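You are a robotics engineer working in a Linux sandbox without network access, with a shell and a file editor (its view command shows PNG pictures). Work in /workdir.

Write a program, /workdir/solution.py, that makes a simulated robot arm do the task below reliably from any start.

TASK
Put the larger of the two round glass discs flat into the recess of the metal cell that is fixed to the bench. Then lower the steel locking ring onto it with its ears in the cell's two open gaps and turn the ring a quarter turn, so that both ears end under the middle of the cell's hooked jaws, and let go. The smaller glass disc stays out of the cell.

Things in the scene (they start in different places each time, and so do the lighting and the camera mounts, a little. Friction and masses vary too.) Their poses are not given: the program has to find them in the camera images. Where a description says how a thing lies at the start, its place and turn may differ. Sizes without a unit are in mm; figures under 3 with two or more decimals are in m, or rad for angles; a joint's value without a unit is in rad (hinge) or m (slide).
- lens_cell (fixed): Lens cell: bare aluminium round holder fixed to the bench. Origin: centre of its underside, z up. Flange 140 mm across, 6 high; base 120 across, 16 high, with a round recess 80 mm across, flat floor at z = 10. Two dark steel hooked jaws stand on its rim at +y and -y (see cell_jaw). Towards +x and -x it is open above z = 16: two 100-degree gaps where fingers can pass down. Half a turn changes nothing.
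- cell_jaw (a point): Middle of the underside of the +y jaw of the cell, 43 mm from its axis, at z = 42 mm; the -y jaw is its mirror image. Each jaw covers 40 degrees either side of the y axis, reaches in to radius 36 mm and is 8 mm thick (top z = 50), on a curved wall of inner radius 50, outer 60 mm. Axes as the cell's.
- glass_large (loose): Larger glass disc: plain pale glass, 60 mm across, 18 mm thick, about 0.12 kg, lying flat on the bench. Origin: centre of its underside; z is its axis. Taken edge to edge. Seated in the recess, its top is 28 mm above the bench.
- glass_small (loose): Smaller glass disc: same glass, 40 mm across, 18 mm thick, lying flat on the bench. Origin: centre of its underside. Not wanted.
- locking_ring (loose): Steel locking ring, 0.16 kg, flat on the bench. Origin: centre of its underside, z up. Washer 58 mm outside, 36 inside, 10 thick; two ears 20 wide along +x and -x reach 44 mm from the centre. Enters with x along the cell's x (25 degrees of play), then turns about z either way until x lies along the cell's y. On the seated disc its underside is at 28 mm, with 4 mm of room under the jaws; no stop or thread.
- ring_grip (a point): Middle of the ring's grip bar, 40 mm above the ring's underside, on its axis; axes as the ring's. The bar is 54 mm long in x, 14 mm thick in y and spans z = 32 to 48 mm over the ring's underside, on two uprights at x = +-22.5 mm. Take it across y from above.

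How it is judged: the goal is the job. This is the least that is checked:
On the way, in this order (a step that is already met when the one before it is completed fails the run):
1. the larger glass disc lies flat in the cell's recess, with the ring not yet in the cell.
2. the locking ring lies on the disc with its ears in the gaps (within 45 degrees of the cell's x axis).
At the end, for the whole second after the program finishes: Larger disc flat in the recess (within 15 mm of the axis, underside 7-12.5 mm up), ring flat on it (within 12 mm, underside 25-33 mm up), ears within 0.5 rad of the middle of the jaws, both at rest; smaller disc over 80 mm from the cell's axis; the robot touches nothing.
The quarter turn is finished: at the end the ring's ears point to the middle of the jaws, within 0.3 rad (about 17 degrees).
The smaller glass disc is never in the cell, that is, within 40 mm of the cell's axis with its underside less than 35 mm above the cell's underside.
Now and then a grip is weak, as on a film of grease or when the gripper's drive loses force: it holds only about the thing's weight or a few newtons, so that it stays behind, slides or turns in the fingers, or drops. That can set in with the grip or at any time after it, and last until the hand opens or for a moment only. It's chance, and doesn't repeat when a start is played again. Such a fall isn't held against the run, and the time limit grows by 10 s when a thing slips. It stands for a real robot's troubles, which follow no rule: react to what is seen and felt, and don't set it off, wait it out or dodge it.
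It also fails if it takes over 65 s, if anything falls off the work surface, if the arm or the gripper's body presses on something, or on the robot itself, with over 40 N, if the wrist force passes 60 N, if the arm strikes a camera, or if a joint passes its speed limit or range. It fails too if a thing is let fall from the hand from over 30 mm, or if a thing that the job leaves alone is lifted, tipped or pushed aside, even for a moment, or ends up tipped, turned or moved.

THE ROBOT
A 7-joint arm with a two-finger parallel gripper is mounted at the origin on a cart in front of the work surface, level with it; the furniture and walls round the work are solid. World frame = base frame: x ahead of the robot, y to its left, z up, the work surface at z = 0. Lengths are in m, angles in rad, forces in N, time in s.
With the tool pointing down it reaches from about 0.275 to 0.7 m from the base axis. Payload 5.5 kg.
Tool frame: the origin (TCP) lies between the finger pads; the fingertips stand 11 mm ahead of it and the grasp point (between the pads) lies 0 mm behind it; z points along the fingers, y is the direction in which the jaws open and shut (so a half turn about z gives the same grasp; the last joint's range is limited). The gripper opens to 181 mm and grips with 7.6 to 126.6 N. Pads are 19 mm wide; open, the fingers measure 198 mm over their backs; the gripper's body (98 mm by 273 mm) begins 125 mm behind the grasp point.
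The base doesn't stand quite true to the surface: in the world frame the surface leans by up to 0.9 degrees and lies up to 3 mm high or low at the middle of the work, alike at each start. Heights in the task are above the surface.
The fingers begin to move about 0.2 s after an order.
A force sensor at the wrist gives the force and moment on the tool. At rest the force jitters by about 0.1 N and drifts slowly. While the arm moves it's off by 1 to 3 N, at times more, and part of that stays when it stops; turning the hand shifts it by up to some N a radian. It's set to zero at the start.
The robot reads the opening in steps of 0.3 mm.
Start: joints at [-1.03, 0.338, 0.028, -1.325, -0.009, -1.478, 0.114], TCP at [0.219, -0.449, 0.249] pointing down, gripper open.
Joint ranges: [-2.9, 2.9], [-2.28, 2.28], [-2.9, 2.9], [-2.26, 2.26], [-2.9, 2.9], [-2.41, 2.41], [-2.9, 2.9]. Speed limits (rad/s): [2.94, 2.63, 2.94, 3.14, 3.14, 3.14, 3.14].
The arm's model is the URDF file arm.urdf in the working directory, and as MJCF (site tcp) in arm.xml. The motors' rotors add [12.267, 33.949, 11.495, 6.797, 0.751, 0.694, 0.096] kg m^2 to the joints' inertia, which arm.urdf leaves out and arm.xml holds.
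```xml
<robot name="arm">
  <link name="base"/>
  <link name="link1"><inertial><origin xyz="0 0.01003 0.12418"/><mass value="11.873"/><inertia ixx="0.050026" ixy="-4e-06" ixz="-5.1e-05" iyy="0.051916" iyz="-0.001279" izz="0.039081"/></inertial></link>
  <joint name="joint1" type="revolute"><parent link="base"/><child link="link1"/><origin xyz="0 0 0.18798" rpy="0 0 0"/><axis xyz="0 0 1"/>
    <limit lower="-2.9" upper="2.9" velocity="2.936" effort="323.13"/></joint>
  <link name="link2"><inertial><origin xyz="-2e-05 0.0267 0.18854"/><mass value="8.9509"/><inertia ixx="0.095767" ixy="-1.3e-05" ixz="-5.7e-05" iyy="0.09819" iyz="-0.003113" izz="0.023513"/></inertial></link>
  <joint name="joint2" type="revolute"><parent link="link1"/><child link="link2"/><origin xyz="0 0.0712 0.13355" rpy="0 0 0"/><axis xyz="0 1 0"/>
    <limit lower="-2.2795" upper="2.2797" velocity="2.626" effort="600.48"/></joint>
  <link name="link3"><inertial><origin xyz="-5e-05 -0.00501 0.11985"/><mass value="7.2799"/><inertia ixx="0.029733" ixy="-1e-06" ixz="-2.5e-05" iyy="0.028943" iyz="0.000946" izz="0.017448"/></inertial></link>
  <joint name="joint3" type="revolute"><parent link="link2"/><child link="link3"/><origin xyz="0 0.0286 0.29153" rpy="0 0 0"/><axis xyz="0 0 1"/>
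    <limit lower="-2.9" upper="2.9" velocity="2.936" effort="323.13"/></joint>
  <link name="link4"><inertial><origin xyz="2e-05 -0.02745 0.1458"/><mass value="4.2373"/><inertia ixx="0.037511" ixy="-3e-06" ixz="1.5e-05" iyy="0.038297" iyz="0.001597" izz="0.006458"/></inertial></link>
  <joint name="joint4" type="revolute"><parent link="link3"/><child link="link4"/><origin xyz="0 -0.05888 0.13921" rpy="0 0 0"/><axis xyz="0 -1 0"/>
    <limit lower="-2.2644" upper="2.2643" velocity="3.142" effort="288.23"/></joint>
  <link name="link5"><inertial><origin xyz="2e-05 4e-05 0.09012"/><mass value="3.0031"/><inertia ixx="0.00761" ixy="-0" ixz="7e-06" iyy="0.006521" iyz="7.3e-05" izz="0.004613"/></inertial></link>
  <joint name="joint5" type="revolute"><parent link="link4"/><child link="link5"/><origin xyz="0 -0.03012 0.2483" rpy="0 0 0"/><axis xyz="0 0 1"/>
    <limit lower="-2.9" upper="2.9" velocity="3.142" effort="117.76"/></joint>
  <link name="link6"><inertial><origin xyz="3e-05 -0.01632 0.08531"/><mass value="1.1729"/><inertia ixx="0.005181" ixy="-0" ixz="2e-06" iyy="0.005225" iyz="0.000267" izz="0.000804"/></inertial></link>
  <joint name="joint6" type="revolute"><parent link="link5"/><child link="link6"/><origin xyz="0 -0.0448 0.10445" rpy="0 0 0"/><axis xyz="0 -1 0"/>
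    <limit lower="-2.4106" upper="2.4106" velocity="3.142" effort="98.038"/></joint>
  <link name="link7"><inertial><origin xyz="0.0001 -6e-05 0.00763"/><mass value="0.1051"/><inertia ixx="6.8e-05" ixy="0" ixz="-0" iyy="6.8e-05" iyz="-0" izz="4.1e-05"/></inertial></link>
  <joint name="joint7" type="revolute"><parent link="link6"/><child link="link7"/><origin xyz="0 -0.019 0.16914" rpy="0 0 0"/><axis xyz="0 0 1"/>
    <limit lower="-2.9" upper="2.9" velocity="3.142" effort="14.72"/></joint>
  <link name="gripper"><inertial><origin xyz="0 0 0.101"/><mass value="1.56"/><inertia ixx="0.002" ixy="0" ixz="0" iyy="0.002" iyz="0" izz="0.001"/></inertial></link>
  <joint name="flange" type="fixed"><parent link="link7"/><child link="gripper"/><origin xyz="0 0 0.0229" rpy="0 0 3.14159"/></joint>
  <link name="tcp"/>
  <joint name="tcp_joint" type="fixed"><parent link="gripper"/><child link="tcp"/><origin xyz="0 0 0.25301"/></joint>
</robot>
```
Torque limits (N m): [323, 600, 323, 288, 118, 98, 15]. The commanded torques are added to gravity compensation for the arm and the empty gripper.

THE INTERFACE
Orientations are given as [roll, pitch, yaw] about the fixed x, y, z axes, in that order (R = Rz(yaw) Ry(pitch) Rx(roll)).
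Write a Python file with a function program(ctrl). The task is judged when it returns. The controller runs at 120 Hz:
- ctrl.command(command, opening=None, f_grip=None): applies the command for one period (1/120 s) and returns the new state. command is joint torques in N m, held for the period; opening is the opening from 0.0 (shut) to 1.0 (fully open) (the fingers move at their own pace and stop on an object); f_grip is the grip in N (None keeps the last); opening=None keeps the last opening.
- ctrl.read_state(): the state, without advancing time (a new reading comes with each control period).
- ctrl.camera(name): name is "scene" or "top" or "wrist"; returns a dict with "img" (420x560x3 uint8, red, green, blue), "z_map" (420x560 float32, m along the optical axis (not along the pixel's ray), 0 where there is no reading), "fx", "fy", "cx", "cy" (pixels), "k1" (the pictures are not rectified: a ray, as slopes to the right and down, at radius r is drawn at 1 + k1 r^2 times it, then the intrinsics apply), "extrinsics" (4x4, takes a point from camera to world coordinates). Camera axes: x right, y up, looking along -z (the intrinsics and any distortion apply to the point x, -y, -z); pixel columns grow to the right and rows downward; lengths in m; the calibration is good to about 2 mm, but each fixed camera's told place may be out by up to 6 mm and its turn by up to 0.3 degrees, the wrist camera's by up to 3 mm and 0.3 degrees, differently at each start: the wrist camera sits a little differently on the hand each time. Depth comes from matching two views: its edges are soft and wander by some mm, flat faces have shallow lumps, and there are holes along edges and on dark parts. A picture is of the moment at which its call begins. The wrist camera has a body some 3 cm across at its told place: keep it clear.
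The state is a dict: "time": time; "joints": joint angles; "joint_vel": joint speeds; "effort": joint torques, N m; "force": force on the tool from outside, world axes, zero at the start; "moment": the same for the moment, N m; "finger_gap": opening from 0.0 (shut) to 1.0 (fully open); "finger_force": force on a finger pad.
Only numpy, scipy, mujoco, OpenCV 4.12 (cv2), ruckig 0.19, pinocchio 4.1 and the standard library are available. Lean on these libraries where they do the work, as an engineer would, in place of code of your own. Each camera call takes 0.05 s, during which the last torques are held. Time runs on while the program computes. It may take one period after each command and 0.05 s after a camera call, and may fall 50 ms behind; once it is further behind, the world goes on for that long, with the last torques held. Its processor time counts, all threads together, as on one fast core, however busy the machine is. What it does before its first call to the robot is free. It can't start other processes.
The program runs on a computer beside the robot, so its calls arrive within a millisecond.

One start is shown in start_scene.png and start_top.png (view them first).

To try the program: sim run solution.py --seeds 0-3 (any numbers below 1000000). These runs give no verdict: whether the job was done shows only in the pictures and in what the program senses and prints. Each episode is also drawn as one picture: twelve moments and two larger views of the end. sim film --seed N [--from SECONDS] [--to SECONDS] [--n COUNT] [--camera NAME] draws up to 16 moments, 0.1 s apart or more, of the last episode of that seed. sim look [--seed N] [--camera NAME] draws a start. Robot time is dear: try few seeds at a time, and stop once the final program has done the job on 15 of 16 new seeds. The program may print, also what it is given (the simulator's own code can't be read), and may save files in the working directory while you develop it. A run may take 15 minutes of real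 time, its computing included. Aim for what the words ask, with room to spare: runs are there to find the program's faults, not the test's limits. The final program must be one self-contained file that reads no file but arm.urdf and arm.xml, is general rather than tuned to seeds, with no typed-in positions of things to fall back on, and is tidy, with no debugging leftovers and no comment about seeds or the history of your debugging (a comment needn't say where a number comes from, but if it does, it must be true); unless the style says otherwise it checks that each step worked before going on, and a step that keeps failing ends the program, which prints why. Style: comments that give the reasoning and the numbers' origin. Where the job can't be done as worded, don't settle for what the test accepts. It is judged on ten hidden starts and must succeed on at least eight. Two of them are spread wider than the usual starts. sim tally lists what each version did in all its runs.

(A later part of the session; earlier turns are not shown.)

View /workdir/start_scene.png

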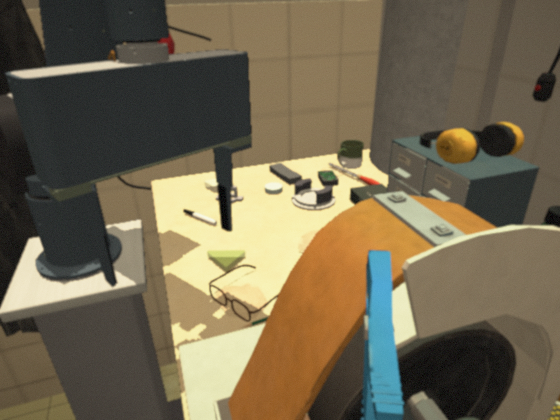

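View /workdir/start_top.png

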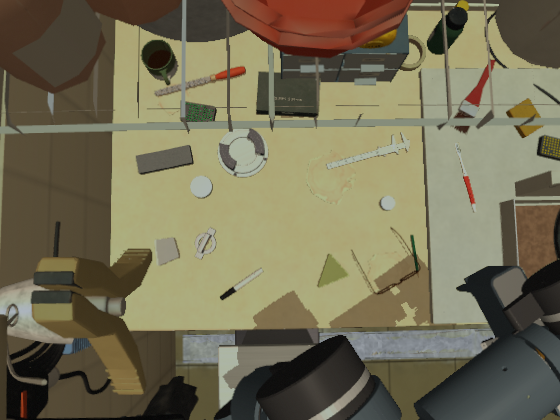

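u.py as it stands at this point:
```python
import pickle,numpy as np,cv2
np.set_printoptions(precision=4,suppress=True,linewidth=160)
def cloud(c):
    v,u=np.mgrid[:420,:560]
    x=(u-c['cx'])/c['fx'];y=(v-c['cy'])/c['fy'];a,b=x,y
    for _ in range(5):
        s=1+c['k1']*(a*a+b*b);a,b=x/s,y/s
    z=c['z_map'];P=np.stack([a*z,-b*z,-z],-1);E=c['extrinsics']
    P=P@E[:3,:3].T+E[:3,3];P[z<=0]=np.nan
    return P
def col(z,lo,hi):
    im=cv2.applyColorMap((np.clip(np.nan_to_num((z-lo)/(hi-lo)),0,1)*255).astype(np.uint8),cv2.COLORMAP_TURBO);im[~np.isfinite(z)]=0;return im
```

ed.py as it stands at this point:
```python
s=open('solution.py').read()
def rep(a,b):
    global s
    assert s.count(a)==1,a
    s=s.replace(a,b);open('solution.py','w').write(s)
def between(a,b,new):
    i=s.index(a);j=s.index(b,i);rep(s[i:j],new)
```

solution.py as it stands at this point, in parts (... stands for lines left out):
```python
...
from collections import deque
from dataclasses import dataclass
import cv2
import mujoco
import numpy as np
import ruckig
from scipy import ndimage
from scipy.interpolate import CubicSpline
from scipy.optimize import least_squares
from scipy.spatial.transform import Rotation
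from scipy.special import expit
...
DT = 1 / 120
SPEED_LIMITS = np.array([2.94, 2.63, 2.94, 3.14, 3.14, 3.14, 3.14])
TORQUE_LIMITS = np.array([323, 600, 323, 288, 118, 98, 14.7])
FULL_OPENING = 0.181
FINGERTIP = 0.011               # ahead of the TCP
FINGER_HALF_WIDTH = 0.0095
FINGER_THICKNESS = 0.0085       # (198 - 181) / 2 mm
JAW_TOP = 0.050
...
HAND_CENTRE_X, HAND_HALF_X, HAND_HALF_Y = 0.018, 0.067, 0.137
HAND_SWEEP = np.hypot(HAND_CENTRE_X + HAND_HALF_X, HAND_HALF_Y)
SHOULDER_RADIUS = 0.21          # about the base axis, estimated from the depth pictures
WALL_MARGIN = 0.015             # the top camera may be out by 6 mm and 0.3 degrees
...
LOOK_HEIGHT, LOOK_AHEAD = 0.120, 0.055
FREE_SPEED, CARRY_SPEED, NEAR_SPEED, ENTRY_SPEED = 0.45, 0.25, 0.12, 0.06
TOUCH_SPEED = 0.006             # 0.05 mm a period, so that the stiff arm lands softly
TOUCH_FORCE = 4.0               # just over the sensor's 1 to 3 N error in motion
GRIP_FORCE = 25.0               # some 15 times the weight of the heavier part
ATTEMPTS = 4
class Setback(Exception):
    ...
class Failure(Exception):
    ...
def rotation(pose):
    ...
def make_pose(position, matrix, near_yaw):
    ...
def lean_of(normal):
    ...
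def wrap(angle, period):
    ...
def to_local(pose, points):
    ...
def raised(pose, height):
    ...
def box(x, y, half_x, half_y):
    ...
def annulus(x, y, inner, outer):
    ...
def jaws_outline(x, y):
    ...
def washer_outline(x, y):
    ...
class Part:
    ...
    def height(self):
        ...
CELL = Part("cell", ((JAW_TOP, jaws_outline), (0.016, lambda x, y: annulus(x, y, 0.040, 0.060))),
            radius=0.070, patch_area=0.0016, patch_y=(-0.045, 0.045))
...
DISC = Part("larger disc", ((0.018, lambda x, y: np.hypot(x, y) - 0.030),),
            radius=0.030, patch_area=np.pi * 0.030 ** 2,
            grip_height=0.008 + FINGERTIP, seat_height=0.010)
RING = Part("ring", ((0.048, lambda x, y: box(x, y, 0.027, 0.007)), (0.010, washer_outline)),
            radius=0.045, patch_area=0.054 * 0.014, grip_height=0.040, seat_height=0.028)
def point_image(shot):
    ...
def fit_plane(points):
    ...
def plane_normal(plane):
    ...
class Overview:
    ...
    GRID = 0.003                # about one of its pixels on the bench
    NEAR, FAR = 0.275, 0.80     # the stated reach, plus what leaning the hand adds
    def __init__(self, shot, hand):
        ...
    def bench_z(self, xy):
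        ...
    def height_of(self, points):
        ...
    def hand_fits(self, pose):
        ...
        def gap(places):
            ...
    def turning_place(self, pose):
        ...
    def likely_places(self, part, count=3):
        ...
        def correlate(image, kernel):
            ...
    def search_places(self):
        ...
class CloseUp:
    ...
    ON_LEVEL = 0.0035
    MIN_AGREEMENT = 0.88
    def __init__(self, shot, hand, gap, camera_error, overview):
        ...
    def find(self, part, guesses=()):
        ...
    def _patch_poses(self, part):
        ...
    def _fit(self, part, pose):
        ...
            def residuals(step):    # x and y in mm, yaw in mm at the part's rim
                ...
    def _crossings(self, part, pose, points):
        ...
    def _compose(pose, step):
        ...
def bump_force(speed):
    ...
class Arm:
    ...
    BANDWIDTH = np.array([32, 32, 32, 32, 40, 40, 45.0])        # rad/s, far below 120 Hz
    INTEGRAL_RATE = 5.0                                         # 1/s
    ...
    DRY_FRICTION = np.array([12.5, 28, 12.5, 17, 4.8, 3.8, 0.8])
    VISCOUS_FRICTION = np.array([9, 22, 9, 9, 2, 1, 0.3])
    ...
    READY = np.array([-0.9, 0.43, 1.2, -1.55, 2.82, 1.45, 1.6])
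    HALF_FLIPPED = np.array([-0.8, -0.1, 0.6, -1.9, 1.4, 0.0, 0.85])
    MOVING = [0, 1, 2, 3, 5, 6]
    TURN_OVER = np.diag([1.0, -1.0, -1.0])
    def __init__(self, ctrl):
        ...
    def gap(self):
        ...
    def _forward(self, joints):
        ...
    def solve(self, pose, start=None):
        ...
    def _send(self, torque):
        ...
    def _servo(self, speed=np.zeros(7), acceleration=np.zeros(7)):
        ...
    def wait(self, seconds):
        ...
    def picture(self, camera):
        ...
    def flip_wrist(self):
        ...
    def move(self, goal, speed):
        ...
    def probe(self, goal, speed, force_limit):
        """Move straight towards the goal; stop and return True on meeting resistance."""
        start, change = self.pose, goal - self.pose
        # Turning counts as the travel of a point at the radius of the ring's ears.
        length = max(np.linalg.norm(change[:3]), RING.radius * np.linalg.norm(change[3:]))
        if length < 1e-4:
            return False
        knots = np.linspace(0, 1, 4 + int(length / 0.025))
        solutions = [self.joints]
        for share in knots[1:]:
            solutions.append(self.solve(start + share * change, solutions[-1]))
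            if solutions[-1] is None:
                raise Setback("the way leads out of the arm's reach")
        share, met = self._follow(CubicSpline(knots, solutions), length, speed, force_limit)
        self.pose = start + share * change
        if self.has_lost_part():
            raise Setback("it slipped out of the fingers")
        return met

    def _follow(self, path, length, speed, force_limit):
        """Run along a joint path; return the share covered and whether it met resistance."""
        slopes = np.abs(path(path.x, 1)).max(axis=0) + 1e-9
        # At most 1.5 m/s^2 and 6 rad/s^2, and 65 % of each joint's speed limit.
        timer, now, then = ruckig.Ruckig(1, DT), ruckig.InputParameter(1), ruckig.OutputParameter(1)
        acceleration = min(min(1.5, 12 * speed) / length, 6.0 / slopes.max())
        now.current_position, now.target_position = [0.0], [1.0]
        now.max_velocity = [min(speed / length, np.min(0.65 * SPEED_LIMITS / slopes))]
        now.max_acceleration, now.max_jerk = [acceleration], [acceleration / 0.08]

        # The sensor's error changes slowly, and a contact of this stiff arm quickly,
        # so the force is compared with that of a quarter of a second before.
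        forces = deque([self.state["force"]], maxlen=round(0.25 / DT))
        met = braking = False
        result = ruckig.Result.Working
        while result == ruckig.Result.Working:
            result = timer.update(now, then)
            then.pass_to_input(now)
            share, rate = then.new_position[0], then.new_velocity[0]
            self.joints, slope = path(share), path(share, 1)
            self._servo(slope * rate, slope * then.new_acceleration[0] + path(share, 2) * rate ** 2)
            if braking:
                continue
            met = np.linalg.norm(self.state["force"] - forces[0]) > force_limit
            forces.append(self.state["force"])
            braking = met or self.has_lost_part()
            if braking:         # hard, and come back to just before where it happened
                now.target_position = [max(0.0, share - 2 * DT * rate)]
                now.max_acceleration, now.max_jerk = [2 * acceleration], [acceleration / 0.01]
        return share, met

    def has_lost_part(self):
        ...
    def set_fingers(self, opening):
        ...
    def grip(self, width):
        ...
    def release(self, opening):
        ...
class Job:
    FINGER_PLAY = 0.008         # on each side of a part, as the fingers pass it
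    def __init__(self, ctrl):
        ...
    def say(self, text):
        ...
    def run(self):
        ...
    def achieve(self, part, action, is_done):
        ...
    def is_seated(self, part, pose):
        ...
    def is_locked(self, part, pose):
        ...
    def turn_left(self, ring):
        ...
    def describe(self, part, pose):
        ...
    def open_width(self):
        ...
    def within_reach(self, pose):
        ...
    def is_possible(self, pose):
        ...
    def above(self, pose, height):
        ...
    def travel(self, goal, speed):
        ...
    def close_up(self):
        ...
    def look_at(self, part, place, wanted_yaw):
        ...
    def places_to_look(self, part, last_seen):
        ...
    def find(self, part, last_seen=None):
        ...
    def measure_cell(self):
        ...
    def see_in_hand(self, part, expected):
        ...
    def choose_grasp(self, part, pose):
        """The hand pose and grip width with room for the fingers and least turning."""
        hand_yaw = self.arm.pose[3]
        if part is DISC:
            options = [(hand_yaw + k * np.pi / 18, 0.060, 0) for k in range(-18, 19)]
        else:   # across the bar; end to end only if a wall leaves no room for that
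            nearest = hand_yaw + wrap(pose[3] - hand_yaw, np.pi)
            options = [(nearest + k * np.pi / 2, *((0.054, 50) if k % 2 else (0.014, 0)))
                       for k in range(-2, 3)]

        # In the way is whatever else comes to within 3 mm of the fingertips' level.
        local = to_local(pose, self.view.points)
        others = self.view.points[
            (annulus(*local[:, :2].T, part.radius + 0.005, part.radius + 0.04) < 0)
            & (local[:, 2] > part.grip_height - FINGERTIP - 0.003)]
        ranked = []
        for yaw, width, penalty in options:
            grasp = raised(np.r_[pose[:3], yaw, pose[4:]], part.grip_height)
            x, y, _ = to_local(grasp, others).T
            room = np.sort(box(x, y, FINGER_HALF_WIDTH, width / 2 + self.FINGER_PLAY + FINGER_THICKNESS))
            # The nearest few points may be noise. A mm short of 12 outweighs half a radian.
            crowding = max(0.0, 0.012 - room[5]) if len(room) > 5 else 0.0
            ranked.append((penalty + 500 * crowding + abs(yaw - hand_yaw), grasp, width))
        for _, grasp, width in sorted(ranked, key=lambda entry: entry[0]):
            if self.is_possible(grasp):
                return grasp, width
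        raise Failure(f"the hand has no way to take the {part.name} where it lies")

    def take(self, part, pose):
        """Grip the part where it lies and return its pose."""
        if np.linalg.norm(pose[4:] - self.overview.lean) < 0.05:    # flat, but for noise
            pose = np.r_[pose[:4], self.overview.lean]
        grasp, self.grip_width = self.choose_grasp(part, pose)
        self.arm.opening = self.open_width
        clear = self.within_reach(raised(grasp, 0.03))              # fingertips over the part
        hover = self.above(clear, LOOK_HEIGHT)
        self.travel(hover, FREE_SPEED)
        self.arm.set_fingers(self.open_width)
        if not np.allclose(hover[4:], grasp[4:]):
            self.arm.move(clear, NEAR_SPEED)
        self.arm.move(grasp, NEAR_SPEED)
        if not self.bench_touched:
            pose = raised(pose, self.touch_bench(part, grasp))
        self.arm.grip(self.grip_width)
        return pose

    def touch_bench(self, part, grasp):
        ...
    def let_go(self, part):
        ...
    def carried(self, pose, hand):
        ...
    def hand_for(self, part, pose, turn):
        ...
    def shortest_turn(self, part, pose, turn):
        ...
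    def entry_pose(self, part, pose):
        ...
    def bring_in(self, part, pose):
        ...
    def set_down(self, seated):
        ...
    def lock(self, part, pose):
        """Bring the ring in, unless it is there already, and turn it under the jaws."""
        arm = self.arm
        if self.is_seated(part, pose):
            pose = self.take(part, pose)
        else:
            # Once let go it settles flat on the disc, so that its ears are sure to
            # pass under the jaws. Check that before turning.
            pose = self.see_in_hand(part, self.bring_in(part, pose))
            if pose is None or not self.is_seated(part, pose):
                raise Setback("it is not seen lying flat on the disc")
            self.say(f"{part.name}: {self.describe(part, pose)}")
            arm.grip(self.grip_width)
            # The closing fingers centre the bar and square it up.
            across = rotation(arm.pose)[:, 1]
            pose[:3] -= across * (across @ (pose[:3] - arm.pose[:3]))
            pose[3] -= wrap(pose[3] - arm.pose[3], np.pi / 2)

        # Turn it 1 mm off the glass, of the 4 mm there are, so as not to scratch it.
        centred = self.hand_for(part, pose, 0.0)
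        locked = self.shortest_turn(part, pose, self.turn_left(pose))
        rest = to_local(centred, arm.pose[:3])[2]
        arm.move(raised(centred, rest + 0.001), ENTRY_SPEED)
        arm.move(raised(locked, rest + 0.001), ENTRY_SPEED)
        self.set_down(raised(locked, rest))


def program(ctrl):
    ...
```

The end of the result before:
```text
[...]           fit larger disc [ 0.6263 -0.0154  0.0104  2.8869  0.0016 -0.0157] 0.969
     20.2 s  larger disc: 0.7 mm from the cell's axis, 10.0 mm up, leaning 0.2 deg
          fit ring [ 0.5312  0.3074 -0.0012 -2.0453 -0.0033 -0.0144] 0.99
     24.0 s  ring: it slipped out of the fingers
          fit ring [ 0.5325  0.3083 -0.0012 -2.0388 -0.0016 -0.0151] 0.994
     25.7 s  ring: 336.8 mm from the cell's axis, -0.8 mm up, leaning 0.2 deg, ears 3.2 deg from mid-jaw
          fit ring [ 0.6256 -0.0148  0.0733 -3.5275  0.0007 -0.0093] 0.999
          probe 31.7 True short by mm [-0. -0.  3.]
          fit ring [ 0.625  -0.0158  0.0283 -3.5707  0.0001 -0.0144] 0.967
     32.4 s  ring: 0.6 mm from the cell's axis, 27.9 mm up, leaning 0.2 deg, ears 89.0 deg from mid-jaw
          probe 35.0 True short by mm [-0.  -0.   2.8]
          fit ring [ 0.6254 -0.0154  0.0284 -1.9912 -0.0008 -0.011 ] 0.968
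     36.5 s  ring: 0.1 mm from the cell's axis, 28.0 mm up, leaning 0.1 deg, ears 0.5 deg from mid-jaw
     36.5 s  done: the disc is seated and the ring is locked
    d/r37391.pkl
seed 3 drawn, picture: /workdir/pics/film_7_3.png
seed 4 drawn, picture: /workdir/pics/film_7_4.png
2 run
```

```bash
cd /workdir; python -c "
from u import *
V,L=pickle.load(open('d/r37391.pkl','rb'))
for t in (10.9,18.4,31.7,35):
    k=abs(L[:,0]-t)<.25;print(L[k,3][::2].round(1))
k=(L[:,0]>22.8)&(L[:,0]<24.6);print(L[k][::8][:,[0,3,7,8,11]])
k=(L[:,0]>32.4)&(L[:,0]<35);print(L[k][::16][:,[0,1,2,3,6,7,8,12]])
"
```

View /workdir/pics/film_7_4.png

```text
[ 0.1  0.2 -0.  -0.  -0.1  6.7 10.  11.1 10.1 10.6 10.3 10.6 10.5 10.5 10.6 10.5  9.9 -0.4 -2.8  2.7  7.4  0.3 34.9  4.2 15.3  5.6 -2.3 -2.9 -1.5 -2.6]
[-1.6 -1.3 -1.4 -1.3 -1.4 -1.6 -1.5  2.2  6.2  8.3  7.8  8.1  7.9  7.9  8.   8.1  7.9  8.   8.   7.9  7.9  8.   7.9  8.   8.   7.9  8.   8.   7.9  7.9]
[-1.3 -1.3 -1.5 -1.2  2.3 12.1 14.4 13.8 14.  13.9 14.  14.  14.1 14.1 14.  14.1 13.9 14.  14.  14.1 13.8 14.  14.1 14.  14.  14.1 14.  -0.3 -0.9  0.9]
[-1.3 -1.6 -1.5  0.1 10.5 16.4 16.9 17.  16.9 17.  16.9 17.1 17.  16.9 16.9 16.9 16.9 17.1 17.  17.  17.  16.9 17.  17.  17.  16.  -0.  -0.9  0.6 -0.2]
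[[22.8083  0.5933  0.03    0.      0.1129]
 [22.875  -0.3427  0.03    0.      0.1129]
 [22.9417 -2.9986  0.03    0.      0.1129]
 [23.0083 -0.1498  0.03    0.      0.1129]
 [23.075   0.3327  0.03    0.      0.0387]
 [23.1417  0.0748  0.03    0.      0.0387]
 [23.2083  0.1738  0.03    0.      0.0387]
 [23.275   0.1464  0.0254  0.      0.0387]
 [23.3417 -0.5821  0.0139 27.8036  0.0387]
 [23.4083 -0.6932  0.0139 25.0004  0.0387]
 [23.475  -0.7071  0.0139 24.9999  0.0387]
 [23.5417 -4.9952  0.0139 24.9998  0.0387]
 [23.6083 -4.3342  0.0139 12.4776  0.0387]
 [23.675  -1.0557  0.0139  8.5237  0.0387]
 [23.7417  7.9091  0.0045  0.      0.0387]
 [23.8083  2.6581  0.001   0.      0.0387]
 [23.875   3.8879  0.0003  0.      0.0387]
 [23.9417 -4.713   0.0003  0.      0.0387]
 [24.0083 -1.0411  0.0003  0.      0.0683]
 [24.075   0.5605  0.0003  0.      0.0683]
 [24.1417 -0.0123  0.0003  0.      0.0683]
 [24.2083  0.0695  0.0028  0.      0.0683]
 [24.275   0.1432  0.0139  0.      0.0683]
 [24.3417  0.1194  0.0254  0.      0.0683]
 [24.4083  0.1883  0.0289  0.      0.0683]
 [24.475  -0.0575  0.0296  0.      0.0683]
 [24.5417  0.0551  0.03    0.      0.0683]]
[[32.4083  3.2653  4.3829  0.177   0.0447  0.03    0.      2.7029]
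 [32.5417  3.2824  4.4013  0.1534  0.0379  0.03    0.      2.7029]
 [32.675   3.3097  4.2962 -0.5183  0.0461  0.0139 24.6362  2.7029]
 [32.8083  3.1078  4.9943 -2.2195  0.0539  0.0139 25.      2.7029]
 [32.9417  3.0636  3.7349 -1.3377  0.0345  0.0139 24.9992  2.7029]
 [33.075   2.9947  4.4874 -1.3242  0.0567  0.0139 24.9971  2.7029]
 [33.2083  3.973   4.5631 -1.5843  0.059   0.0139 24.992   2.7029]
 [33.3417  4.4037  4.1275 -0.9009  0.0503  0.0139 24.9924  2.7029]
 [33.475   3.7059  3.9237 -1.5856  0.0637  0.0139 24.9925  2.7029]
 [33.6083  4.1634  3.8317 -1.5327  0.0651  0.0139 24.9925  2.7029]
 [33.7417  5.4548  3.7796 -0.9303  0.0674  0.0139 24.9922  2.7029]
 [33.875   6.3075  2.6088 -1.8771  0.0639  0.0139 24.9919  2.7029]
 [34.0083  5.6851  1.0564 -1.7895  0.0653  0.0139 24.9922  2.7029]
 [34.1417  5.1664  1.0198 -1.973   0.0572  0.0139 24.9938  2.7029]
 [34.275   5.6187  0.8347 -1.67    0.0536  0.0139 25.0002  2.7029]
 [34.4083  5.4573  0.7491 -1.5029  0.0673  0.0139 24.9999  2.7029]
 [34.5417  5.6042  0.8055 -1.3696  0.0664  0.0139 24.9997  1.1585]
 [34.675   5.7027  1.2543 -1.5506  0.0743  0.0139 25.0002  1.1585]
 [34.8083  5.1469  1.2553  0.0873  0.0654  0.0139 25.0001  1.1585]
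 [34.9417  3.2226  2.6809 17.0602  0.0788  0.0139 24.9999  1.1585]]
```

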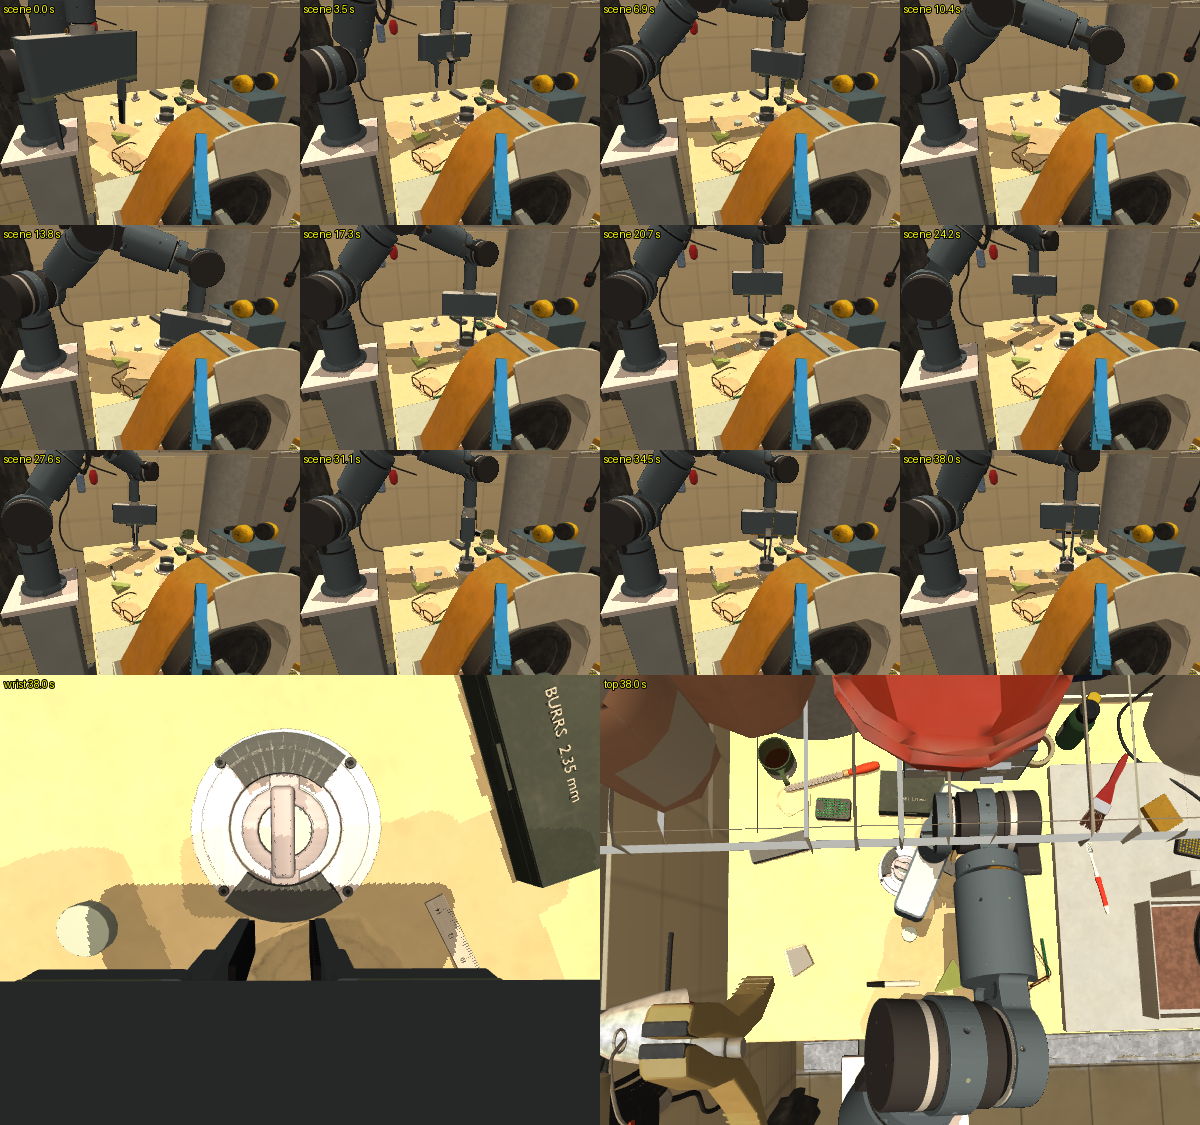

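```bash
cd /workdir; python - <<'E'
from ed import *
rep('''        share, met = self._follow(CubicSpline(knots, solutions), length, speed, force_limit)
''','''        share, met = self._follow(CubicSpline(knots, solutions), length, speed, force_limit,
                                  heading=change[:3] / length)
''')
rep("def _follow(self, path, length, speed, force_limit):","def _follow(self, path, length, speed, force_limit, heading=np.zeros(3)):")
between('''            met = np.linalg.norm(self.state["force"]''',"        return share, met",'''            push = self.state["force"] - forces[0]
            forces.append(self.state["force"])
            push -= max(0.0, push @ heading) * heading      # leaving a contact is no resistance
            met = np.linalg.norm(push) > force_limit
            braking = met or self.has_lost_part()
            if braking:
                now.max_acceleration, now.max_jerk = [2 * acceleration], [acceleration / 0.01]
            if met:             # ease off: go back two periods' travel and 0.1 mm of give
                now.target_position = [max(0.0, share - 2 * DT * rate - 1e-4 / length)]
            elif braking:       # only stop, as the lost part may lie on the way back
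                now.control_interface = ruckig.ControlInterface.Velocity
''')
rep('''        """The hand pose and grip width with room for the fingers and least turning."""''',
'''        """The hand pose with room for the fingers and least turning; also the width
        it grips, and how far the room round the open fingers falls short of 12 mm."""''')
rep("A mm short of 12 outweighs half a radian.","Each mm short costs as much as half a radian.")
rep("abs(yaw - hand_yaw), grasp, width))","abs(yaw - hand_yaw), grasp, width, crowding))")
rep("for _, grasp, width in sorted","for _, grasp, width, crowding in sorted")
rep("                return grasp, width\n","                return grasp, width, crowding\n")
rep("grasp, self.grip_width = self.choose","grasp, self.grip_width, crowding = self.choose")
rep('''        if not np.allclose(hover[4:], grasp[4:]):
            self.arm.move(clear, NEAR_SPEED)
        self.arm.move(grasp, NEAR_SPEED)
''','''        tight = crowding > 0.009    # under 3 mm of room: slow enough to stop on a touch
        if tight or not np.allclose(hover[4:], grasp[4:]):
            self.arm.move(clear, NEAR_SPEED)
        self.arm.move(grasp, 2 * TOUCH_SPEED if tight else NEAR_SPEED)
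''')
rep("clear = self.within_reach(raised(grasp, 0.03))              # fingertips over the part","clear = self.within_reach(raised(grasp, 0.045))     # fingertips above jaw height")
between("            arm.grip(self.grip_width)\n            # The closing","\n        # Turn it 1 mm",'''            pose = np.r_[pose[:4], self.cell[4:]]
            square = arm.pose[3] + wrap(pose[3] - arm.pose[3], np.pi / 2)
            arm.move(raised(np.r_[pose[:3], square, pose[4:]], part.grip_height), ENTRY_SPEED)
            arm.grip(self.grip_width)
''')
E
cat solution.py rec.py > dbg.py; sim run dbg.py --seeds 5-10 | grep -v "fit \|drawn"
```

```text
seed 5: ran (31.74 s, 0.45 s of it while the program computed)
  peaks (forces smoothed over 0.04 s; joint_speed as a share of its limit): {'wrist_N': 11.72, 'joint_speed': 0.64}
  printed:
      6.7 s  cell at x 0.639, y 0.088
          probe 11.2 True short by mm [-0.1 -0.   8.9]
          cam err [ 3.1056 -0.8089  1.11  ] [ 0.0122  0.0014 -0.0137]
          probe 16.2 False short by mm [0. 0. 0.]
     17.9 s  larger disc: 0.2 mm from the cell's axis, 10.0 mm up, leaning 0.1 deg
          probe 25.4 True short by mm [-0.   0.   2.8]
     26.1 s  ring: 0.4 mm from the cell's axis, 27.8 mm up, leaning 0.2 deg, ears 89.1 deg from mid-jaw
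          probe 28.8 True short by mm [-0.  -0.   3.4]
     30.3 s  ring: 0.8 mm from the cell's axis, 27.9 mm up, leaning 0.0 deg, ears 0.4 deg from mid-jaw
     30.3 s  done: the disc is seated and the ring is locked
    d/r34794.pkl
seed 6: ran (31.02 s, 0.53 s of it while the program computed)
  peaks (forces smoothed over 0.04 s; joint_speed as a share of its limit): {'wrist_N': 17.5, 'joint_speed': 0.65}
  printed:
      6.5 s  cell at x 0.580, y 0.040
          probe 11.4 True short by mm [-0.1  0.   7.8]
          cam err [ 0.1157 -0.2137  2.16  ] [ 0.0159 -0.0015 -0.0096]
          probe 16.1 True short by mm [-0.1  0.   3.5]
     17.9 s  larger disc: 0.7 mm from the cell's axis, 9.9 mm up, leaning 0.4 deg
          probe 24.5 True short by mm [-0.   0.   3.5]
     25.2 s  ring: 0.1 mm from the cell's axis, 28.3 mm up, leaning 0.2 deg, ears 89.4 deg from mid-jaw
          probe 28.0 True short by mm [-0.   0.   2.8]
     29.6 s  ring: 0.4 mm from the cell's axis, 28.1 mm up, leaning 0.3 deg, ears 1.5 deg from mid-jaw
     29.6 s  done: the disc is seated and the ring is locked
    d/r35571.pkl
seed 7: ran (34.24 s, 0.6 s of it while the program computed)
  peaks (forces smoothed over 0.04 s; joint_speed as a share of its limit): {'wrist_N': 24.67, 'joint_speed': 0.65}
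  printed:
      6.5 s  cell at x 0.619, y -0.090
          probe 11.1 True short by mm [-0.2 -0.   9.5]
          cam err [0.1012 0.8386 0.46  ] [ 0.0187  0.0016 -0.0148]
          probe 15.7 True short by mm [-0.1 -0.   3.6]
     17.4 s  larger disc: 0.9 mm from the cell's axis, 9.9 mm up, leaning 0.6 deg
          probe 24.2 True short by mm [-0.1 -0.   3.6]
     24.8 s  ring: 0.3 mm from the cell's axis, 28.2 mm up, leaning 0.2 deg, ears 89.6 deg from mid-jaw
          probe 25.6 True short by mm [-0.1  0.  -0.4]
     25.6 s  ring: the hand met something in its way
          probe 25.7 True short by mm [ 0.  0. -2.]
     25.7 s  ring: the hand met something in its way
     27.4 s  ring: 0.6 mm from the cell's axis, 27.9 mm up, leaning 0.2 deg, ears 89.2 deg from mid-jaw
          probe 31.2 True short by mm [-0.1 -0.   2.7]
     32.8 s  ring: 0.4 mm from the cell's axis, 28.0 mm up, leaning 0.3 deg, ears 0.5 deg from mid-jaw
     32.8 s  done: the disc is seated and the ring is locked
    d/r37304.pkl
seed 8: ran (35.54 s, 0.53 s of it while the program computed)
  peaks (forces smoothed over 0.04 s; joint_speed as a share of its limit): {'wrist_N': 39.14, 'joint_speed': 0.65}
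  printed:
      6.5 s  cell at x 0.596, y 0.016
          probe 11.1 True short by mm [-0.1 -0.   7.3]
          cam err [-0.0123  0.5375  2.66  ] [ 0.0131  0.0006 -0.0076]
          probe 15.6 True short by mm [-0.   0.   2.8]
     17.4 s  larger disc: 0.9 mm from the cell's axis, 10.0 mm up, leaning 0.2 deg
          probe 25.5 True short by mm [-0.   0.   2.8]
     26.2 s  ring: 0.2 mm from the cell's axis, 27.7 mm up, leaning 0.1 deg, ears 89.3 deg from mid-jaw
          probe 26.9 True short by mm [-0.2 -0.1 -1. ]
     26.9 s  ring: the hand met something in its way
          probe 27.0 True short by mm [ 0.  0. -2.]
     27.0 s  ring: the hand met something in its way
     28.7 s  ring: 0.8 mm from the cell's axis, 27.8 mm up, leaning 0.2 deg, ears 89.4 deg from mid-jaw
          probe 32.5 True short by mm [-0.  -0.   2.6]
     34.1 s  ring: 0.3 mm from the cell's axis, 27.8 mm up, leaning 0.2 deg, ears 0.6 deg from mid-jaw
     34.1 s  done: the disc is seated and the ring is locked
    d/r34692.pkl
seed 9: ran (22.42 s, 0.46 s of it while the program computed)
  peaks (forces smoothed over 0.04 s; joint_speed as a share of its limit): {'wrist_N': 23.24, 'joint_speed': 0.65}
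  printed:
      6.7 s  cell at x 0.668, y -0.136
          probe 11.7 True short by mm [-0.1  0.   9.6]
          cam err [ 1.2386 -1.1854  0.36  ] [ 0.0148 -0.0004 -0.0117]
          probe 16.5 True short by mm [-0.1 -0.   3.4]
     18.2 s  larger disc: 0.3 mm from the cell's axis, 10.0 mm up, leaning 0.3 deg
     21.0 s  giving up: the hand has no way to take the ring where it lies
    d/r34558.pkl
seed 10: ran (34.62 s, 0.49 s of it while the program computed)
  peaks (forces smoothed over 0.04 s; joint_speed as a share of its limit): {'wrist_N': 23.76, 'joint_speed': 0.65}
  printed:
      6.3 s  cell at x 0.582, y -0.008
          probe 10.7 True short by mm [-0.1 -0.  10.8]
          cam err [-0.7857  2.6205 -0.84  ] [ 0.0128  0.0045 -0.0094]
          probe 15.5 True short by mm [-0.  -0.   3.2]
     17.3 s  larger disc: 0.8 mm from the cell's axis, 10.0 mm up, leaning 0.3 deg
          probe 24.2 True short by mm [-0.  -0.   3.2]
     24.8 s  ring: 0.6 mm from the cell's axis, 28.0 mm up, leaning 0.6 deg, ears 89.1 deg from mid-jaw
          probe 25.5 True short by mm [-0.3 -0.5 -1. ]
     25.5 s  ring: the hand met something in its way
          probe 26.1 True short by mm [ 0.   0.  42.3]
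     27.8 s  ring: 1.1 mm from the cell's axis, 28.0 mm up, leaning 0.6 deg, ears 88.6 deg from mid-jaw
          probe 31.6 True short by mm [-0.  -0.   2.8]
     33.2 s  ring: 0.2 mm from the cell's axis, 28.0 mm up, leaning 0.3 deg, ears 0.1 deg from mid-jaw
     33.2 s  done: the disc is seated and the ring is locked
    d/r36050.pkl
6 run
```

```bash
cd /workdir; python -c "
from u import *
import solution as S
for f,t in (('34692',26.9),('36050',25.5)):
  V,L=pickle.load(open('d/r%s.pkl'%f,'rb'))
  k=np.where((L[:,0]>t-.3)&(L[:,0]<t+.2))[0]
  for r in L[k]: print(r[0].round(3),r[1:4].round(1),(r[7]*1e3).round(1),r[8].round(0),((r[15:18]-L[k[0],15:18])*1e3).round(2))
V,L=pickle.load(open('d/r34558.pkl','rb'))
o=S.Overview(V[0][2],V[0][3]);v=S.CloseUp(*V[-1][2:],np.zeros(3),o);r=v.find(S.RING);print(r,V[-1][3])
ob=o.obstacles;print(ob[np.hypot(*(ob-r[:2]).T)<.16])
D=pickle.load(open('d/start.pkl','rb'))
class C:
    def read_state(s): return D['s']
a=S.Arm(C())
for k in range(-2,6):
  g=np.r_[r[:2],.04,r[3]+k*np.pi/2,o.lean];print(g,o.hand_fits(g),a.solve(g))
"
```

```text
26.6 [-0.3  7.4 -0.2] 22.6 0.0 [0. 0. 0.]
26.608 [-0.4  7.4  0. ] 21.2 0.0 [ 0.  0. -0.]
26.617 [-0.3  7.4  0.1] 19.5 0.0 [ 0.   -0.   -0.01]
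26.625 [-0.2  7.4  0.1] 18.1 0.0 [-0.01  0.   -0.02]
26.633 [-0.2  7.2 -0. ] 16.4 0.0 [-0.02  0.01 -0.04]
26.642 [-0.4  7.5 -0.1] 15.0 0.0 [-0.03  0.01 -0.06]
26.65 [-0.7  7.9  1.7] 13.9 27.0 [-0.04  0.01 -0.08]
26.658 [-0.9  7.3  3. ] 13.9 25.0 [-0.03  0.01 -0.08]
26.667 [-0.8  7.3  4.4] 13.9 25.0 [-0.03  0.02 -0.09]
26.675 [-0.9  6.9  6.8] 13.9 25.0 [-0.03  0.02 -0.09]
26.683 [-1.   6.7  8.5] 13.9 25.0 [-0.03  0.02 -0.1 ]
26.692 [-1.1  6.7  9.4] 13.9 25.0 [-0.03  0.02 -0.1 ]
26.7 [-1.4  6.6 10.1] 13.9 25.0 [-0.03  0.02 -0.1 ]
26.708 [-1.1  6.4 11.2] 13.9 25.0 [-0.03  0.02 -0.11]
26.717 [-1.4  6.5 12.2] 13.9 25.0 [-0.03  0.03 -0.11]
26.725 [-1.4  6.4 13.2] 13.9 25.0 [-0.03  0.02 -0.11]
26.733 [-1.6  6.2 14.2] 13.9 25.0 [-0.03  0.03 -0.12]
26.742 [-1.6  6.2 14.9] 13.9 25.0 [-0.03  0.03 -0.12]
26.75 [-1.6  6.1 15.6] 13.9 25.0 [-0.02  0.03 -0.12]
26.758 [-1.6  6.2 15.9] 13.9 25.0 [-0.02  0.03 -0.12]
26.767 [-1.8  6.  16.7] 13.9 25.0 [-0.02  0.03 -0.12]
26.775 [-1.8  6.  17.5] 13.9 25.0 [-0.02  0.03 -0.12]
26.783 [-2.   6.2 16.7] 13.9 25.0 [-0.02  0.03 -0.12]
26.792 [-3.1  6.9 13.1] 13.9 25.0 [-0.    0.03 -0.11]
26.8 [-3.9  8.1  6.5] 13.9 25.0 [ 0.07  0.03 -0.09]
26.808 [-0.9  8.3 -1.6] 13.9 25.0 [ 0.21  0.01 -0.05]
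26.817 [ 0.1  8.1 -2.3] 13.9 25.0 [ 0.36 -0.02  0.01]
26.825 [ 1.5  7.1 -0.7] 13.9 25.0 [ 0.47 -0.06  0.08]
26.833 [-0.5  6.8  1.1] 13.9 25.0 [ 0.52 -0.07  0.08]
26.842 [-1.   7.2  0. ] 13.9 25.0 [ 0.58 -0.07 -0.01]
26.85 [-0.2  6.9 16.9] 13.9 25.0 [ 0.64 -0.03 -0.12]
26.858 [-3.6  6.2 27.1] 13.9 25.0 [ 0.66 -0.05 -0.13]
26.867 [-4.4  7.2 18.4] 13.9 25.0 [ 0.65 -0.06 -0.12]
26.875 [-4.   6.  18.3] 13.9 25.0 [ 0.65 -0.03 -0.12]
26.883 [-3.3  5.6 22.2] 13.9 25.0 [ 0.66 -0.01 -0.13]
26.892 [-3.4  6.2 21.1] 13.9 25.0 [ 0.66 -0.03 -0.12]
26.9 [-3.5  7.1 19.6] 13.9 25.0 [ 0.66 -0.04 -0.12]
26.908 [-3.8  6.8 19.9] 13.9 25.0 [ 0.67 -0.03 -0.12]
26.917 [-3.7  6.9 16.6] 13.9 25.0 [ 0.67 -0.03 -0.11]
26.925 [-2.6  8.   7.2] 13.9 25.0 [ 0.67 -0.04 -0.08]
26.933 [-0.4  7.5 -2.2] 13.9 25.0 [ 0.68 -0.08 -0.04]
26.942 [-1.4  6.8 -2.3] 13.9 25.0 [ 0.7  -0.1   0.04]
26.95 [-1.2  6.9 -0.3] 13.9 25.0 [ 0.76 -0.11  0.11]
26.958 [1.3 7.  0.4] 13.9 25.0 [ 0.81 -0.09  0.13]
26.967 [-1.3  7.6  1.3] 13.9 25.0 [ 0.8  -0.08  0.07]
26.975 [-0.9  6.5  2.8] 13.9 25.0 [ 0.81 -0.07 -0.09]
26.983 [-4.7  4.5 39.3] 13.9 25.0 [ 0.85 -0.04 -0.17]
26.992 [-5.7  4.6 38.7] 13.9 25.0 [ 0.86 -0.05 -0.17]
27.0 [-6.3  4.2 37.3] 13.9 25.0 [ 0.85 -0.04 -0.18]
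27.008 [-5.9  3.2 38.2] 13.9 25.0 [ 0.86 -0.02 -0.17]
27.017 [-5.4  4.1 39.6] 13.9 25.0 [ 0.86 -0.03 -0.18]
27.025 [-5.9  5.1 38.9] 13.9 25.0 [ 0.86 -0.04 -0.18]
27.033 [-5.7  4.9 38.7] 13.9 25.0 [ 0.86 -0.04 -0.18]
27.042 [-5.6  4.1 39. ] 13.9 25.0 [ 0.86 -0.03 -0.18]
27.05 [-5.7  4.  38.4] 13.9 25.0 [ 0.86 -0.03 -0.17]
27.058 [-5.8  4.4 38.5] 13.9 25.0 [ 0.86 -0.04 -0.18]
27.067 [-5.7  4.6 38.9] 13.9 25.0 [ 0.86 -0.04 -0.18]
27.075 [-5.7  4.4 39.1] 13.9 25.0 [ 0.86 -0.04 -0.18]
27.083 [-5.7  4.1 38.7] 13.9 25.0 [ 0.86 -0.03 -0.18]
27.092 [-5.7  4.2 38.5] 13.9 25.0 [ 0.86 -0.03 -0.18]
25.208 [3.1 0.4 0.2] 27.5 0.0 [0. 0. 0.]
25.217 [ 3.2  0.5 -0.1] 26.5 0.0 [-0.01  0.   -0.02]
25.225 [ 3.1  0.4 -0. ] 25.4 0.0 [-0.02  0.   -0.04]
25.233 [ 3.1  0.4 -0.1] 24.0 0.0 [-0.03  0.01 -0.05]
25.242 [3.3 0.4 0. ] 22.6 0.0 [-0.03  0.01 -0.06]
25.25 [3.2 0.  0. ] 21.2 0.0 [-0.04  0.02 -0.08]
25.258 [ 3.2  0.1 -0.1] 19.5 0.0 [-0.05  0.04 -0.1 ]
25.267 [ 3.3  0.6 -0.2] 18.1 0.0 [-0.06  0.05 -0.11]
25.275 [3.3 0.6 0. ] 16.4 0.0 [-0.07  0.05 -0.13]
25.283 [ 3.3  0.6 -0.2] 15.0 0.0 [-0.08  0.05 -0.15]
25.292 [3.8 2.6 1.1] 13.9 28.0 [-0.08  0.04 -0.16]
25.3 [ 3.8 -0.   1.4] 13.9 25.0 [-0.1   0.03 -0.18]
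25.308 [3.1 0.6 2.9] 13.9 25.0 [-0.1   0.03 -0.18]
25.317 [4.1 0.4 3.6] 13.9 25.0 [-0.1   0.03 -0.19]
25.325 [3.7 0.7 4.6] 13.9 25.0 [-0.1   0.04 -0.2 ]
25.333 [4.  0.8 5.5] 13.9 25.0 [-0.11  0.04 -0.2 ]
25.342 [4.1 0.9 6.7] 13.9 25.0 [-0.11  0.04 -0.21]
25.35 [4.  1.  7.5] 13.9 25.0 [-0.11  0.04 -0.21]
25.358 [4.2 1.  8.1] 13.9 25.0 [-0.11  0.04 -0.22]
25.367 [4.3 1.  9.1] 13.9 25.0 [-0.11  0.04 -0.22]
25.375 [4.3 1.1 9.9] 13.9 25.0 [-0.11  0.04 -0.22]
25.383 [ 4.2  1.2 10.6] 13.9 25.0 [-0.11  0.04 -0.22]
25.392 [ 4.3  1.3 10.9] 13.9 25.0 [-0.12  0.03 -0.23]
25.4 [ 4.2  1.3 11.3] 13.9 25.0 [-0.12  0.03 -0.23]
25.408 [ 4.1  1.4 12.1] 13.9 25.0 [-0.12  0.03 -0.23]
25.417 [ 4.2  1.4 13.2] 13.9 25.0 [-0.12  0.03 -0.23]
25.425 [ 3.9  1.3 13.1] 13.9 25.0 [-0.12  0.03 -0.23]
25.433 [2.4 1.1 9.4] 13.9 25.0 [-0.1   0.03 -0.22]
25.442 [0.8 0.2 3.6] 13.9 25.0 [-0.04  0.02 -0.2 ]
25.45 [ 1.5 -0.6 -0.8] 13.9 25.0 [ 0.11  0.02 -0.14]
25.458 [ 3.6 -0.6 -2.1] 13.9 25.0 [ 0.3   0.05 -0.06]
25.467 [ 5.9 -0.1 -0.4] 13.9 25.0 [0.45 0.1  0.02]
25.475 [2.9 1.8 1.6] 13.9 25.0 [0.52 0.14 0.03]
25.483 [2.1 2.8 0. ] 13.9 25.0 [ 0.62  0.11 -0.06]
25.492 [3.7 2.2 2.3] 13.9 25.0 [ 0.74  0.01 -0.17]
25.5 [ 2.6  1.  13.9] 13.9 25.0 [ 0.83 -0.11 -0.22]
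25.508 [ 3.7 -0.5  9.6] 13.9 25.0 [ 0.88 -0.22 -0.2 ]
25.517 [ 3.4 -2.3  5.9] 13.9 25.0 [ 0.87 -0.23 -0.19]
25.525 [ 3.1 -0.5  6.3] 13.9 25.0 [ 0.86 -0.15 -0.2 ]
25.533 [3.1 0.8 9. ] 13.9 25.0 [ 0.86 -0.1  -0.21]
25.542 [3.1 0.8 7.5] 13.9 25.0 [ 0.86 -0.11 -0.2 ]
25.55 [2.5 1.1 7.1] 13.9 25.0 [ 0.86 -0.14 -0.2 ]
25.558 [2.6 0.7 6.6] 13.9 25.0 [ 0.87 -0.15 -0.19]
25.567 [2.  0.7 3.2] 13.9 25.0 [ 0.89 -0.16 -0.18]
25.575 [ 2.8  0.3 -0.9] 13.9 25.0 [ 0.94 -0.17 -0.12]
25.583 [ 3.5  0.9 -3. ] 13.9 25.0 [ 0.98 -0.19 -0.03]
25.592 [ 3.6  0.3 -2.6] 13.9 25.0 [ 1.02 -0.22  0.1 ]
25.6 [ 3.5 -0.3 -2.3] 13.9 25.0 [ 1.05 -0.23  0.24]
25.608 [ 3.7  0.1 -2.1] 13.9 25.0 [ 1.08 -0.24  0.4 ]
25.617 [ 3.9  0.4 -1.9] 13.9 25.0 [ 1.09 -0.25  0.55]
25.625 [ 3.6  0.4 -2. ] 13.9 25.0 [ 1.08 -0.26  0.71]
25.633 [ 3.4  0.3 -1.7] 13.9 25.0 [ 1.07 -0.27  0.85]
25.642 [ 3.4  0.2 -1.8] 13.9 25.0 [ 1.06 -0.28  0.99]
25.65 [ 3.2  0.4 -1.4] 13.9 25.0 [ 1.05 -0.28  1.11]
25.658 [ 3.2  0.4 -1.1] 13.9 25.0 [ 1.04 -0.28  1.2 ]
25.667 [ 3.3  0.4 -1.2] 13.9 25.0 [ 1.01 -0.28  1.26]
25.675 [ 3.2  0.4 -1.5] 13.9 25.0 [ 0.98 -0.28  1.28]
25.683 [ 2.5  0.3 -1.7] 13.9 25.0 [ 0.94 -0.26  1.28]
25.692 [ 2.7  0.6 -2.1] 13.9 25.0 [ 0.94 -0.25  1.28]
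[ 0.5061  0.3646 -0.0014 -3.0091 -0.0019 -0.0197] [ 0.5194  0.3167  0.1159  1.655  -0.0003 -0.0149]
[[0.448 0.44 ]
 [0.448 0.452]
 [0.452 0.448]
 [0.452 0.452]
 [0.452 0.456]
 [0.456 0.448]
 [0.456 0.452]
 [0.456 0.456]
 [0.46  0.448]
 [0.46  0.452]
 [0.46  0.456]
 [0.464 0.452]
 [0.464 0.456]
 [0.468 0.452]
 [0.468 0.456]
 [0.472 0.448]
 [0.472 0.452]
 [0.472 0.456]
 [0.472 0.46 ]
 [0.476 0.452]
 [0.476 0.456]
 [0.476 0.46 ]
 [0.48  0.452]
 [0.48  0.456]
 [0.48  0.46 ]
 [0.484 0.452]
 [0.484 0.456]
 [0.484 0.46 ]
 [0.488 0.452]
 [0.488 0.456]
 [0.488 0.46 ]
 [0.492 0.452]
 [0.492 0.456]
 [0.492 0.46 ]
 [0.492 0.464]
 [0.496 0.452]
 [0.496 0.456]
 [0.496 0.46 ]
 [0.5   0.452]
 [0.5   0.456]
 [0.5   0.46 ]
 [0.504 0.452]
 [0.504 0.456]
 [0.504 0.46 ]
 [0.508 0.452]
 [0.508 0.456]
 [0.508 0.46 ]
 [0.512 0.452]
 [0.512 0.456]
 [0.512 0.46 ]
 [0.516 0.452]
 [0.516 0.456]
 [0.516 0.46 ]
 [0.52  0.452]
 [0.52  0.456]
 [0.524 0.452]
 [0.524 0.456]
 [0.524 0.46 ]
 [0.528 0.452]
 [0.528 0.456]
 [0.528 0.46 ]
 [0.532 0.452]
 [0.532 0.456]
 [0.532 0.46 ]
 [0.536 0.452]
 [0.536 0.456]
 [0.536 0.46 ]
 [0.54  0.452]
 [0.54  0.456]
 [0.54  0.46 ]
 [0.544 0.452]
 [0.544 0.456]
 [0.544 0.46 ]
 [0.548 0.452]
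 [0.548 0.456]
 [0.548 0.46 ]
 [0.552 0.452]
 [0.552 0.456]
 [0.552 0.46 ]
 [0.556 0.452]
 [0.556 0.456]
 [0.556 0.46 ]
 [0.56  0.452]
 [0.56  0.456]
 [0.56  0.46 ]
 [0.564 0.452]
 [0.564 0.456]
 [0.564 0.46 ]
 [0.568 0.452]
 [0.568 0.456]
 [0.568 0.46 ]
 [0.572 0.452]
 [0.572 0.456]
 [0.572 0.46 ]
 [0.576 0.452]
 [0.576 0.456]
 [0.576 0.46 ]
 [0.58  0.452]
 [0.58  0.456]
 [0.58  0.46 ]
 [0.584 0.452]
 [0.584 0.456]
 [0.584 0.46 ]
 [0.588 0.452]
 [0.588 0.456]
 [0.588 0.46 ]
 [0.592 0.452]
 [0.592 0.456]
 [0.592 0.46 ]
 [0.596 0.452]
 [0.596 0.456]
 [0.596 0.46 ]
 [0.6   0.452]
 [0.6   0.456]
 [0.6   0.46 ]
 [0.604 0.452]
 [0.604 0.456]
 [0.608 0.452]
 [0.608 0.456]
 [0.612 0.448]
 [0.612 0.452]
 [0.612 0.456]
 [0.616 0.452]
 [0.616 0.456]
 [0.62  0.452]
 [0.62  0.456]
 [0.624 0.452]
 [0.624 0.456]
 [0.628 0.448]
 [0.628 0.452]
 [0.628 0.456]
 [0.632 0.448]
 [0.632 0.452]
 [0.632 0.456]
 [0.636 0.448]
 [0.636 0.452]
 [0.636 0.456]
 [0.64  0.452]]
[ 0.5061  0.3646  0.04   -6.1507 -0.0004 -0.0148] False None
[ 0.5061  0.3646  0.04   -4.5799 -0.0004 -0.0148] False None
[ 0.5061  0.3646  0.04   -3.0091 -0.0004 -0.0148] False None
[ 0.5061  0.3646  0.04   -1.4383 -0.0004 -0.0148] True None
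[ 0.5061  0.3646  0.04    0.1325 -0.0004 -0.0148] False None
[ 0.5061  0.3646  0.04    1.7033 -0.0004 -0.0148] False [ 0.2643  0.7236  0.4415 -1.3024  2.82    1.1719  2.1681]
[ 0.5061  0.3646  0.04    3.274  -0.0004 -0.0148] False [ 0.2643  0.7236  0.4415 -1.3024  2.82    1.1719  0.5973]
[ 0.5061  0.3646  0.04    4.8448 -0.0004 -0.0148] True [ 0.2643  0.7236  0.4415 -1.3024  2.82    1.1719 -0.9735]
```

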